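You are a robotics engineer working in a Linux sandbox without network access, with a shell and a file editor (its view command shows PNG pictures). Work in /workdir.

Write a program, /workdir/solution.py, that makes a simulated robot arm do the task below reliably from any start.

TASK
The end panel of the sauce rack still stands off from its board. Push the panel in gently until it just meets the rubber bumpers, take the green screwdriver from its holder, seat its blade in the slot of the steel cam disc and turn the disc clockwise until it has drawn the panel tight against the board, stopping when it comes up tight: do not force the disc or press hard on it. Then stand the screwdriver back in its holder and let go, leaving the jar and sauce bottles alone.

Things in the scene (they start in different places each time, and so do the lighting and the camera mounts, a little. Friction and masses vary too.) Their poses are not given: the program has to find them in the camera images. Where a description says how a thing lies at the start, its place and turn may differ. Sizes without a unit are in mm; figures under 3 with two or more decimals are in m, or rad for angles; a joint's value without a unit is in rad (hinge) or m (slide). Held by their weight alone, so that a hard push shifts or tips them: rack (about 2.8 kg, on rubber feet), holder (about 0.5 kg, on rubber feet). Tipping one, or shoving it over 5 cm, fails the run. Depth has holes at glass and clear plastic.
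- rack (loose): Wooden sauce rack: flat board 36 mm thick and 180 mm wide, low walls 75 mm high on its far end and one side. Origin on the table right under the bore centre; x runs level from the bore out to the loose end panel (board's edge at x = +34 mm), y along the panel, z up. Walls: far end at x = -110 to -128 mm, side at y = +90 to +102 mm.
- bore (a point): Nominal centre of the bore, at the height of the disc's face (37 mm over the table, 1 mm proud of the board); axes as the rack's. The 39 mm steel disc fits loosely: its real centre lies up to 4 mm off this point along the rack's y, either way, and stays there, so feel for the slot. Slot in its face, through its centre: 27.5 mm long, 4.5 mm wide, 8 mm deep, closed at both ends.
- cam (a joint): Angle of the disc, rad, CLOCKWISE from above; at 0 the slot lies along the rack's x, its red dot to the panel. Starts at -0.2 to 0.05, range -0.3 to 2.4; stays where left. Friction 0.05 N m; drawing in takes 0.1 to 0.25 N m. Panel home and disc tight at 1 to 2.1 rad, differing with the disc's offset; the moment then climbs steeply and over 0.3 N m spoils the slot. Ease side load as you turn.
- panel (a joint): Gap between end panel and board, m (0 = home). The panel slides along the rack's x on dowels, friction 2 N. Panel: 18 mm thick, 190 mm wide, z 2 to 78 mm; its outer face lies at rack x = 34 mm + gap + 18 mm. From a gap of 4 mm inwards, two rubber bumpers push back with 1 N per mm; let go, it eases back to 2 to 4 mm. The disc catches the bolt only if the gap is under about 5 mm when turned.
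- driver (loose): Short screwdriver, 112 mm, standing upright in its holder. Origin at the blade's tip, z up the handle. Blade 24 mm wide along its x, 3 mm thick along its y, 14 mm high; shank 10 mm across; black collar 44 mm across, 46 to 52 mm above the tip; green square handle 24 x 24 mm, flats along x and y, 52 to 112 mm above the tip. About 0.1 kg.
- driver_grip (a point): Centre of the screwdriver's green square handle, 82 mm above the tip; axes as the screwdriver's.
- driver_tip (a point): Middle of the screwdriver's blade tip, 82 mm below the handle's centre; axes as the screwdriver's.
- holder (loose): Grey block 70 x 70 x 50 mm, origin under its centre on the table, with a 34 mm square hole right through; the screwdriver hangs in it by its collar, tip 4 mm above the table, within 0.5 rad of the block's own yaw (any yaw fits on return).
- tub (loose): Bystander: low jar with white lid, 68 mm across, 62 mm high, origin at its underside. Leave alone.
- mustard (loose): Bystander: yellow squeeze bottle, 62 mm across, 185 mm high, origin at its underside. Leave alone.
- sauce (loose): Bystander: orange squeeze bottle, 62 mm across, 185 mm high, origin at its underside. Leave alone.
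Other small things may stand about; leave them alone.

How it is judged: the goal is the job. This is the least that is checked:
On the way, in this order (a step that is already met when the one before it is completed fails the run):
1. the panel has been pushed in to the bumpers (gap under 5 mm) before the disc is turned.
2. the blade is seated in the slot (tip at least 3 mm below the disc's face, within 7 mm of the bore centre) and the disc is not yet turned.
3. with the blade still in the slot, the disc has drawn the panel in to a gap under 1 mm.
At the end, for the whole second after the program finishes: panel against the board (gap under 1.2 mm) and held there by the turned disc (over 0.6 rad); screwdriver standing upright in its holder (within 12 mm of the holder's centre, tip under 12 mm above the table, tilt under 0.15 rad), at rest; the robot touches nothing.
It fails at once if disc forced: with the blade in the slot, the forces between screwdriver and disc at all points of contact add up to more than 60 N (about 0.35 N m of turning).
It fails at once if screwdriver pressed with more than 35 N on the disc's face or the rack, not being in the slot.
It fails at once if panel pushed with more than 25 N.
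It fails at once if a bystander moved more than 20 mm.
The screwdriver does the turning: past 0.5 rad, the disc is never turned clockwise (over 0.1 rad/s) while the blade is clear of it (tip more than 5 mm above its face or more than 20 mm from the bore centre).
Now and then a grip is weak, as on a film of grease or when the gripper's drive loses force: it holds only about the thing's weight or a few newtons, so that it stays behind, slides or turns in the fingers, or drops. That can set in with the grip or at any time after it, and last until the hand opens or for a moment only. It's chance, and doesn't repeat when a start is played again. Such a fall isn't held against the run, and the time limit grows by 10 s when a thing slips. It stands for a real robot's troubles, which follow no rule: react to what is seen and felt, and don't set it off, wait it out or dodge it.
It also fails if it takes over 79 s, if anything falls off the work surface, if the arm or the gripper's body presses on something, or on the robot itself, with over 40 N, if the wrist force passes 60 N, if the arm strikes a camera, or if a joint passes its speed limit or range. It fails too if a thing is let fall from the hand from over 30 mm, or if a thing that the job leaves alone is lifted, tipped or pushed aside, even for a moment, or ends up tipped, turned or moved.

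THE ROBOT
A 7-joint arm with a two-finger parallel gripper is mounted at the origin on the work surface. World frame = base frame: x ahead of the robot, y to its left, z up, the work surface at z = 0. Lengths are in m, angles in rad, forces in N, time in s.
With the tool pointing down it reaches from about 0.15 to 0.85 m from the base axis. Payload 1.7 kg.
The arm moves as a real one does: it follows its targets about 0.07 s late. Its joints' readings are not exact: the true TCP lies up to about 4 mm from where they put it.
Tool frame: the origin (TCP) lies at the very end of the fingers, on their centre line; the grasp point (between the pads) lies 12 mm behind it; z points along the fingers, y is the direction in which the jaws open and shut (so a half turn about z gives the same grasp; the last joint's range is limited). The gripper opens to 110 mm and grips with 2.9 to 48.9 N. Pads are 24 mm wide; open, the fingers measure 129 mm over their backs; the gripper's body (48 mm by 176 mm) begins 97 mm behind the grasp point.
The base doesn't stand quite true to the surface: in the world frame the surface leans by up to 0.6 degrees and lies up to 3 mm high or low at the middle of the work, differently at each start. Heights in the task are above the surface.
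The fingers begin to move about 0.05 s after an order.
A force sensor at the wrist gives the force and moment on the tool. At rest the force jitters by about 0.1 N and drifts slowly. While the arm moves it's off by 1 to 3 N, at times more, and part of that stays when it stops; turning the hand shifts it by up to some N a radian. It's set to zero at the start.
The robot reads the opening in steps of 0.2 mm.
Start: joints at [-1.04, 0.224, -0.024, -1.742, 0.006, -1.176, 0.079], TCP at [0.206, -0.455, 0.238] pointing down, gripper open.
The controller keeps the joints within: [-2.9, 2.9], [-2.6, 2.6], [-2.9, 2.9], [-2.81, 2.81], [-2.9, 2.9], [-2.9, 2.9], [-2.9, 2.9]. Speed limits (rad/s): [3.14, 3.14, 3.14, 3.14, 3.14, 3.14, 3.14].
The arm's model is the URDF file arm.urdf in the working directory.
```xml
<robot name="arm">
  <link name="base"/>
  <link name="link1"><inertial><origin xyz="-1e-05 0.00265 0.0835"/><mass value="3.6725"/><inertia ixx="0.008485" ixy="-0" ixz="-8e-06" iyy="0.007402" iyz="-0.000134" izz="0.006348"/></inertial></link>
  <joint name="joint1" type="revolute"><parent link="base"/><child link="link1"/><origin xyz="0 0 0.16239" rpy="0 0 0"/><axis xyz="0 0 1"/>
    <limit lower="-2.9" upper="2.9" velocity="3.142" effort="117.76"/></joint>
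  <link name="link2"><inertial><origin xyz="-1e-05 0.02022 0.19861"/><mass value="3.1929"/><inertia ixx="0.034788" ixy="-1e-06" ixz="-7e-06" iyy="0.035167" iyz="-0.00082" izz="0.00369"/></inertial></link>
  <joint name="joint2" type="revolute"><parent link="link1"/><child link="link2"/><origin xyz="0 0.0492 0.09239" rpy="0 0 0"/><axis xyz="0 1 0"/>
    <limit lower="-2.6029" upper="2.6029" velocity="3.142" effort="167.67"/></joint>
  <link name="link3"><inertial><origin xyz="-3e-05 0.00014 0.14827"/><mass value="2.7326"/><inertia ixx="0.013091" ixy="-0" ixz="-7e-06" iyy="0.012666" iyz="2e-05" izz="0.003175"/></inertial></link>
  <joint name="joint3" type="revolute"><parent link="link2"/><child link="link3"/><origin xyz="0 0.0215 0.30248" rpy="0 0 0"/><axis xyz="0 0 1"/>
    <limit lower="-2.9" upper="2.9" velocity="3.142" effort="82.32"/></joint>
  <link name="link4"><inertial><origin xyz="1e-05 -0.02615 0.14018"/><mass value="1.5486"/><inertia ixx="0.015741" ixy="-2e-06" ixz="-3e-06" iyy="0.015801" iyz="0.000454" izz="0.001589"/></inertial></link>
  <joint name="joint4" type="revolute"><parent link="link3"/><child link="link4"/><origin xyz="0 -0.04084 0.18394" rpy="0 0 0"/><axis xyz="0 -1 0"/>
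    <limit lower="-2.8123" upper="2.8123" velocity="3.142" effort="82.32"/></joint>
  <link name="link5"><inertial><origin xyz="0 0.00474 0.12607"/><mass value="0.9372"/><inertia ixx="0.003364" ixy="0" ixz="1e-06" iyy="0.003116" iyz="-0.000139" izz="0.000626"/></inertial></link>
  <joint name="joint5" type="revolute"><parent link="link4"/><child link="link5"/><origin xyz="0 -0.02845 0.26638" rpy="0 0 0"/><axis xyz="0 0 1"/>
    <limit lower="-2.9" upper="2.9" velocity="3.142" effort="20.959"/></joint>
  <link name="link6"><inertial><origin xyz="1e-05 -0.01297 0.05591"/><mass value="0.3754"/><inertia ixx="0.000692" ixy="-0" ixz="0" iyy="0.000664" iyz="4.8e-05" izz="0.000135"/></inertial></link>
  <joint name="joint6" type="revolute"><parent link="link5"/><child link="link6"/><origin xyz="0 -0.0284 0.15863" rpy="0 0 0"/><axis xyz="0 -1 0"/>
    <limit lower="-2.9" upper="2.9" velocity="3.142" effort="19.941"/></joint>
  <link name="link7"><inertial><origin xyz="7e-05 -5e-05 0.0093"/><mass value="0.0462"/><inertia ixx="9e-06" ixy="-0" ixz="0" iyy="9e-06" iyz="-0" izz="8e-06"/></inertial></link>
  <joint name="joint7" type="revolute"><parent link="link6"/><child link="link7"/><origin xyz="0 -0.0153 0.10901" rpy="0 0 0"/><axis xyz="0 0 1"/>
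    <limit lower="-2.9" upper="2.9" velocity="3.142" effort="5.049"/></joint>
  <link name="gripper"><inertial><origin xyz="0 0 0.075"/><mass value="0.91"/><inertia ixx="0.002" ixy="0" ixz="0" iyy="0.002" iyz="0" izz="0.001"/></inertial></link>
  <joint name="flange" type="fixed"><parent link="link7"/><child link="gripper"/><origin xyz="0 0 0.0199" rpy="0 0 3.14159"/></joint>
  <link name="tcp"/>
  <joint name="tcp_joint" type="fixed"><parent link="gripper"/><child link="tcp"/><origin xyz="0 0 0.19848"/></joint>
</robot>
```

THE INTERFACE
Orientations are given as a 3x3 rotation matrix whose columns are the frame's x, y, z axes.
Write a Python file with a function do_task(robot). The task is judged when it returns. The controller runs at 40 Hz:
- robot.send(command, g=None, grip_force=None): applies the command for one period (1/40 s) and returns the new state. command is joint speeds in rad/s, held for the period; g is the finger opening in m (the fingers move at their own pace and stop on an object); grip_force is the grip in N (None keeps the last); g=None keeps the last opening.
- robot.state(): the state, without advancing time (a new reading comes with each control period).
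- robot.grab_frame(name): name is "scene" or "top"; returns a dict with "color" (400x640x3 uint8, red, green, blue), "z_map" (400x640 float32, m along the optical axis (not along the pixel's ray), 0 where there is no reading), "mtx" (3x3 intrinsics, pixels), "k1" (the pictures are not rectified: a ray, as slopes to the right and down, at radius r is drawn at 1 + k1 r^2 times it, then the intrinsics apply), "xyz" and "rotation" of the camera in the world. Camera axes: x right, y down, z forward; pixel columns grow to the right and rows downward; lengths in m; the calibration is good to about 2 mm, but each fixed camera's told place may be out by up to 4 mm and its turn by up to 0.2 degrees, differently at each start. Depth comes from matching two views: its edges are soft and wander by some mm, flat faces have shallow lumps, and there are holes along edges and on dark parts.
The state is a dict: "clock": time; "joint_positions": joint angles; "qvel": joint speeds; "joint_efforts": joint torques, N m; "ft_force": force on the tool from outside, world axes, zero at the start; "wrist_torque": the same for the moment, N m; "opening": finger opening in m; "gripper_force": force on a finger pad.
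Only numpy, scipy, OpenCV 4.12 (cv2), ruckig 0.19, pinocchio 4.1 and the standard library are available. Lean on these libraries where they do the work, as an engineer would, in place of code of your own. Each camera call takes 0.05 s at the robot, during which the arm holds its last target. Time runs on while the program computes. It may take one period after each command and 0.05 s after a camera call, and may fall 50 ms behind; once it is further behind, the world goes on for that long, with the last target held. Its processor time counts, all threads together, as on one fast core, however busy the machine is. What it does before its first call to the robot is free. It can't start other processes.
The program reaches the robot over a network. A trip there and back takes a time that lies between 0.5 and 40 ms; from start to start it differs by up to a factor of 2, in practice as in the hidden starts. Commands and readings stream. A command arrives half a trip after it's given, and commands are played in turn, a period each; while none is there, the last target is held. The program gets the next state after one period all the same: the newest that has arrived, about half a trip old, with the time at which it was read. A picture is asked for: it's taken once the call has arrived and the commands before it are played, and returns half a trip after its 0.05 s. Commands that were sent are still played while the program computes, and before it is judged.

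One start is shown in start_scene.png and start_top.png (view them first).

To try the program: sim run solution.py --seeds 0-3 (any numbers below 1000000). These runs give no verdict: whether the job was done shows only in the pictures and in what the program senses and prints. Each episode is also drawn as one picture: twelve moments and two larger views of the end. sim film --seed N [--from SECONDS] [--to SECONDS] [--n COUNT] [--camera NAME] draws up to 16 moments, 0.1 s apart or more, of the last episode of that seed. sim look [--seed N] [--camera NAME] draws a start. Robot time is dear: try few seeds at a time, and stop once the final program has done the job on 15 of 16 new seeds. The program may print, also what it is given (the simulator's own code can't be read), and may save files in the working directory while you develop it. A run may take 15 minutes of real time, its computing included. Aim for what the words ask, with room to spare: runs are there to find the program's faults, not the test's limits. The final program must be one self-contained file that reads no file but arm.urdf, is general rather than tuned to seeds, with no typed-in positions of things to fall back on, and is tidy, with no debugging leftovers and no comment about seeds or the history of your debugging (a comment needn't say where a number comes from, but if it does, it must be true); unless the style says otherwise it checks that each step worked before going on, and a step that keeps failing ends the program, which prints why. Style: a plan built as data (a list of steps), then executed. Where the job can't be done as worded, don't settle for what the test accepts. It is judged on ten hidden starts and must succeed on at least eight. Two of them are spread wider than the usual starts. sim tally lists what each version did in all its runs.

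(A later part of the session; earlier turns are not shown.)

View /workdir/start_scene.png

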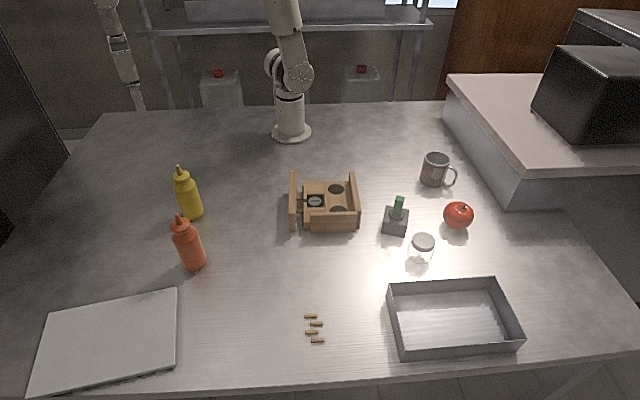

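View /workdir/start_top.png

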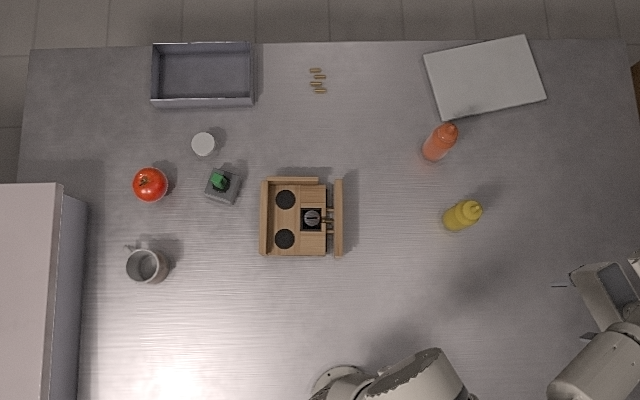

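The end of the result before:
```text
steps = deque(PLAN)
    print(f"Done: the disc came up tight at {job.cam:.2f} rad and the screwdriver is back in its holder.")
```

```bash
cd /workdir && cp solution.py v1_solution.py && sim run dev.py --seeds 111-112 | tee -a all.txt | grep -v drawn
```

```text
seed 111: ran (44.08 s, 1.22 s of it while the program computed)
  peaks (forces smoothed over 0.04 s; joint_speed as a share of its limit): {'wrist_N': 10.87, 'joint_speed': 0.77}
  printed:
    fault None
      0.0 survey [ 0.5616 -0.1163  0.    ] disc -3.2 cam -0.16 gap 23.9 [0.3601 0.223  0.004 ] yaw 0.33 stripes 0.025 [-1.622  2.511  0.   ]
      0.0 FAIL
    Could not push the panel in: there is no room for the fingers outside the panel.
      2.4 survey [ 0.5616 -0.1164  0.    ] disc -3.3 cam -0.16 gap 23.8 [0.3601 0.223  0.004 ] yaw 0.34 stripes 0.030 [-1.622  2.511  0.   ]
      2.4 push room 0.01 0.012 -0.06
      9.1 pushed fr 2.60 true gap 3.1 vis gap 3.9 [-1.6433  2.7438  0.    ]
     13.8 centre surplus -2.3 excess -0.2 [0.5162 2.9863 0.    ]
     20.0 touch [ 4.7431 -6.6431  2.3548] [0.3109 0.1249 2.0218]
     21.9 caught [4.8551 0.6676 1.1403] [ 0.0651 -0.262   0.3296]
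     22.4 sunk [ 4.74    0.6138 -0.011 ] [ 0.0139 -0.2266  0.0798]
     23.7 end [12.8961  0.2958 -0.7044] [-2.1547  0.0609  0.2455]
     25.6 floor depth 8.0 [-1.1267  0.1229 -5.666 ] [0.2818 0.4958 4.2235]
     30.0 turned cam 1.44 drawing 0.13330128175562012 moment 0.226
     38.0 landed [0.7074 0.2904 1.0882] [-0.7141  0.0638  4.2731]
     42.3 survey [ 0.5617 -0.1164  0.    ] disc -3.7 cam 1.29 gap 0.8 [0.3596 0.222  0.004 ] yaw 0.33 stripes 0.012 [0.5162 2.9863 0.    ]
    Seen: panel gap 0.8 mm, screwdriver 1.1 mm from the holder's middle.
    Done: the disc came up tight at 1.29 rad and the screwdriver is back in its holder.
    weak at []
    data/r_604049.pkl
seed 112: stopped at 79.00 s: out of time (79.0 s, 0.97 s of it while the program computed)
  peaks (forces smoothed over 0.04 s; joint_speed as a share of its limit): {'wrist_N': 8.4, 'joint_speed': 0.61}
  printed:
    fault None
      0.0 survey [ 0.5799 -0.0099  0.    ] disc -0.6 cam -0.14 gap 13.8 [0.3068 0.3351 0.004 ] yaw -0.50 stripes 0.104 [ 2.28  -3.095  0.   ]
      0.0 push room 0.025 0.016 0
      6.5 pushed fr 2.46 true gap 3.1 vis gap 4.6 [ 1.1616 -6.8316  0.    ]
     11.7 centre surplus 0.0 excess 0.9 [ 1.1616 -6.8316  0.    ]
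     12.6 square 0.9 -> 1.2
     13.6 square 1.2 -> 0.5
     19.8 touch [ 4.9631 -6.5643  3.571 ] [0.0283 0.398  2.1706]
     22.1 caught [5.3058 3.0258 2.3613] [-0.0033 -0.0607 -0.4099]
     22.6 sunk [5.1438 2.9328 1.1077] [0.0135 0.503  0.1374]
     24.1 end [14.7891  3.0568  0.2002] [-1.8024 -0.4072  0.6271]
     25.3 floor depth 0.9 [1.5761 3.1622 2.661 ] [-0.0947  1.2904  7.4405]
     25.5 FAIL
    Could not seat the blade: the blade is not seated in the slot.
     30.1 touch [4.9798 8.4925 3.4865] [0.1107 0.3507 2.1517]
     32.1 caught [4.913  1.5365 2.2791] [0.0454 1.4942 1.4647]
     32.5 sunk [4.8278 1.9551 1.1607] [0.0834 1.6579 1.3865]
     34.1 end [15.0452  2.6023  1.5595] [-1.8075 -0.3438  0.4295]
     35.2 floor depth 0.4 [1.4585 2.6116 3.1189] [-0.3164  1.3617  6.2594]
     35.4 FAIL
    Could not seat the blade: the blade is not seated in the slot.
     43.2 landed [0.2621 0.1904 0.3848] [-0.3011 -0.3718  2.9243]
     47.2 survey [ 0.58   -0.0099  0.    ] disc -0.7 cam -0.12 gap 4.0 [0.3064 0.3347 0.004 ] yaw -0.49 stripes 0.104 [ 1.1616 -6.8316  0.    ]
     53.2 centre surplus 0.0 excess 0.3 [ 1.1616 -6.8316  0.    ]
     59.4 touch [ 5.0036 -6.5565  3.5616] [0.0841 0.4786 2.6156]
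     61.9 caught [5.2127 3.6957 2.3567] [ 0.0156 -0.2754  0.3428]
     62.5 sunk [5.1194 3.5567 1.2085] [ 0.0538 -0.0482  0.4626]
     64.0 end [15.0921  3.4832  0.4342] [-1.9549 -0.3478 -0.1454]
     65.9 floor depth 8.0 [ 1.3797  4.198  -4.4082] [-0.053  -0.3871  3.7555]
     72.0 turned cam 1.96 drawing 0.0997209924302023 moment 0.211
2 run
```

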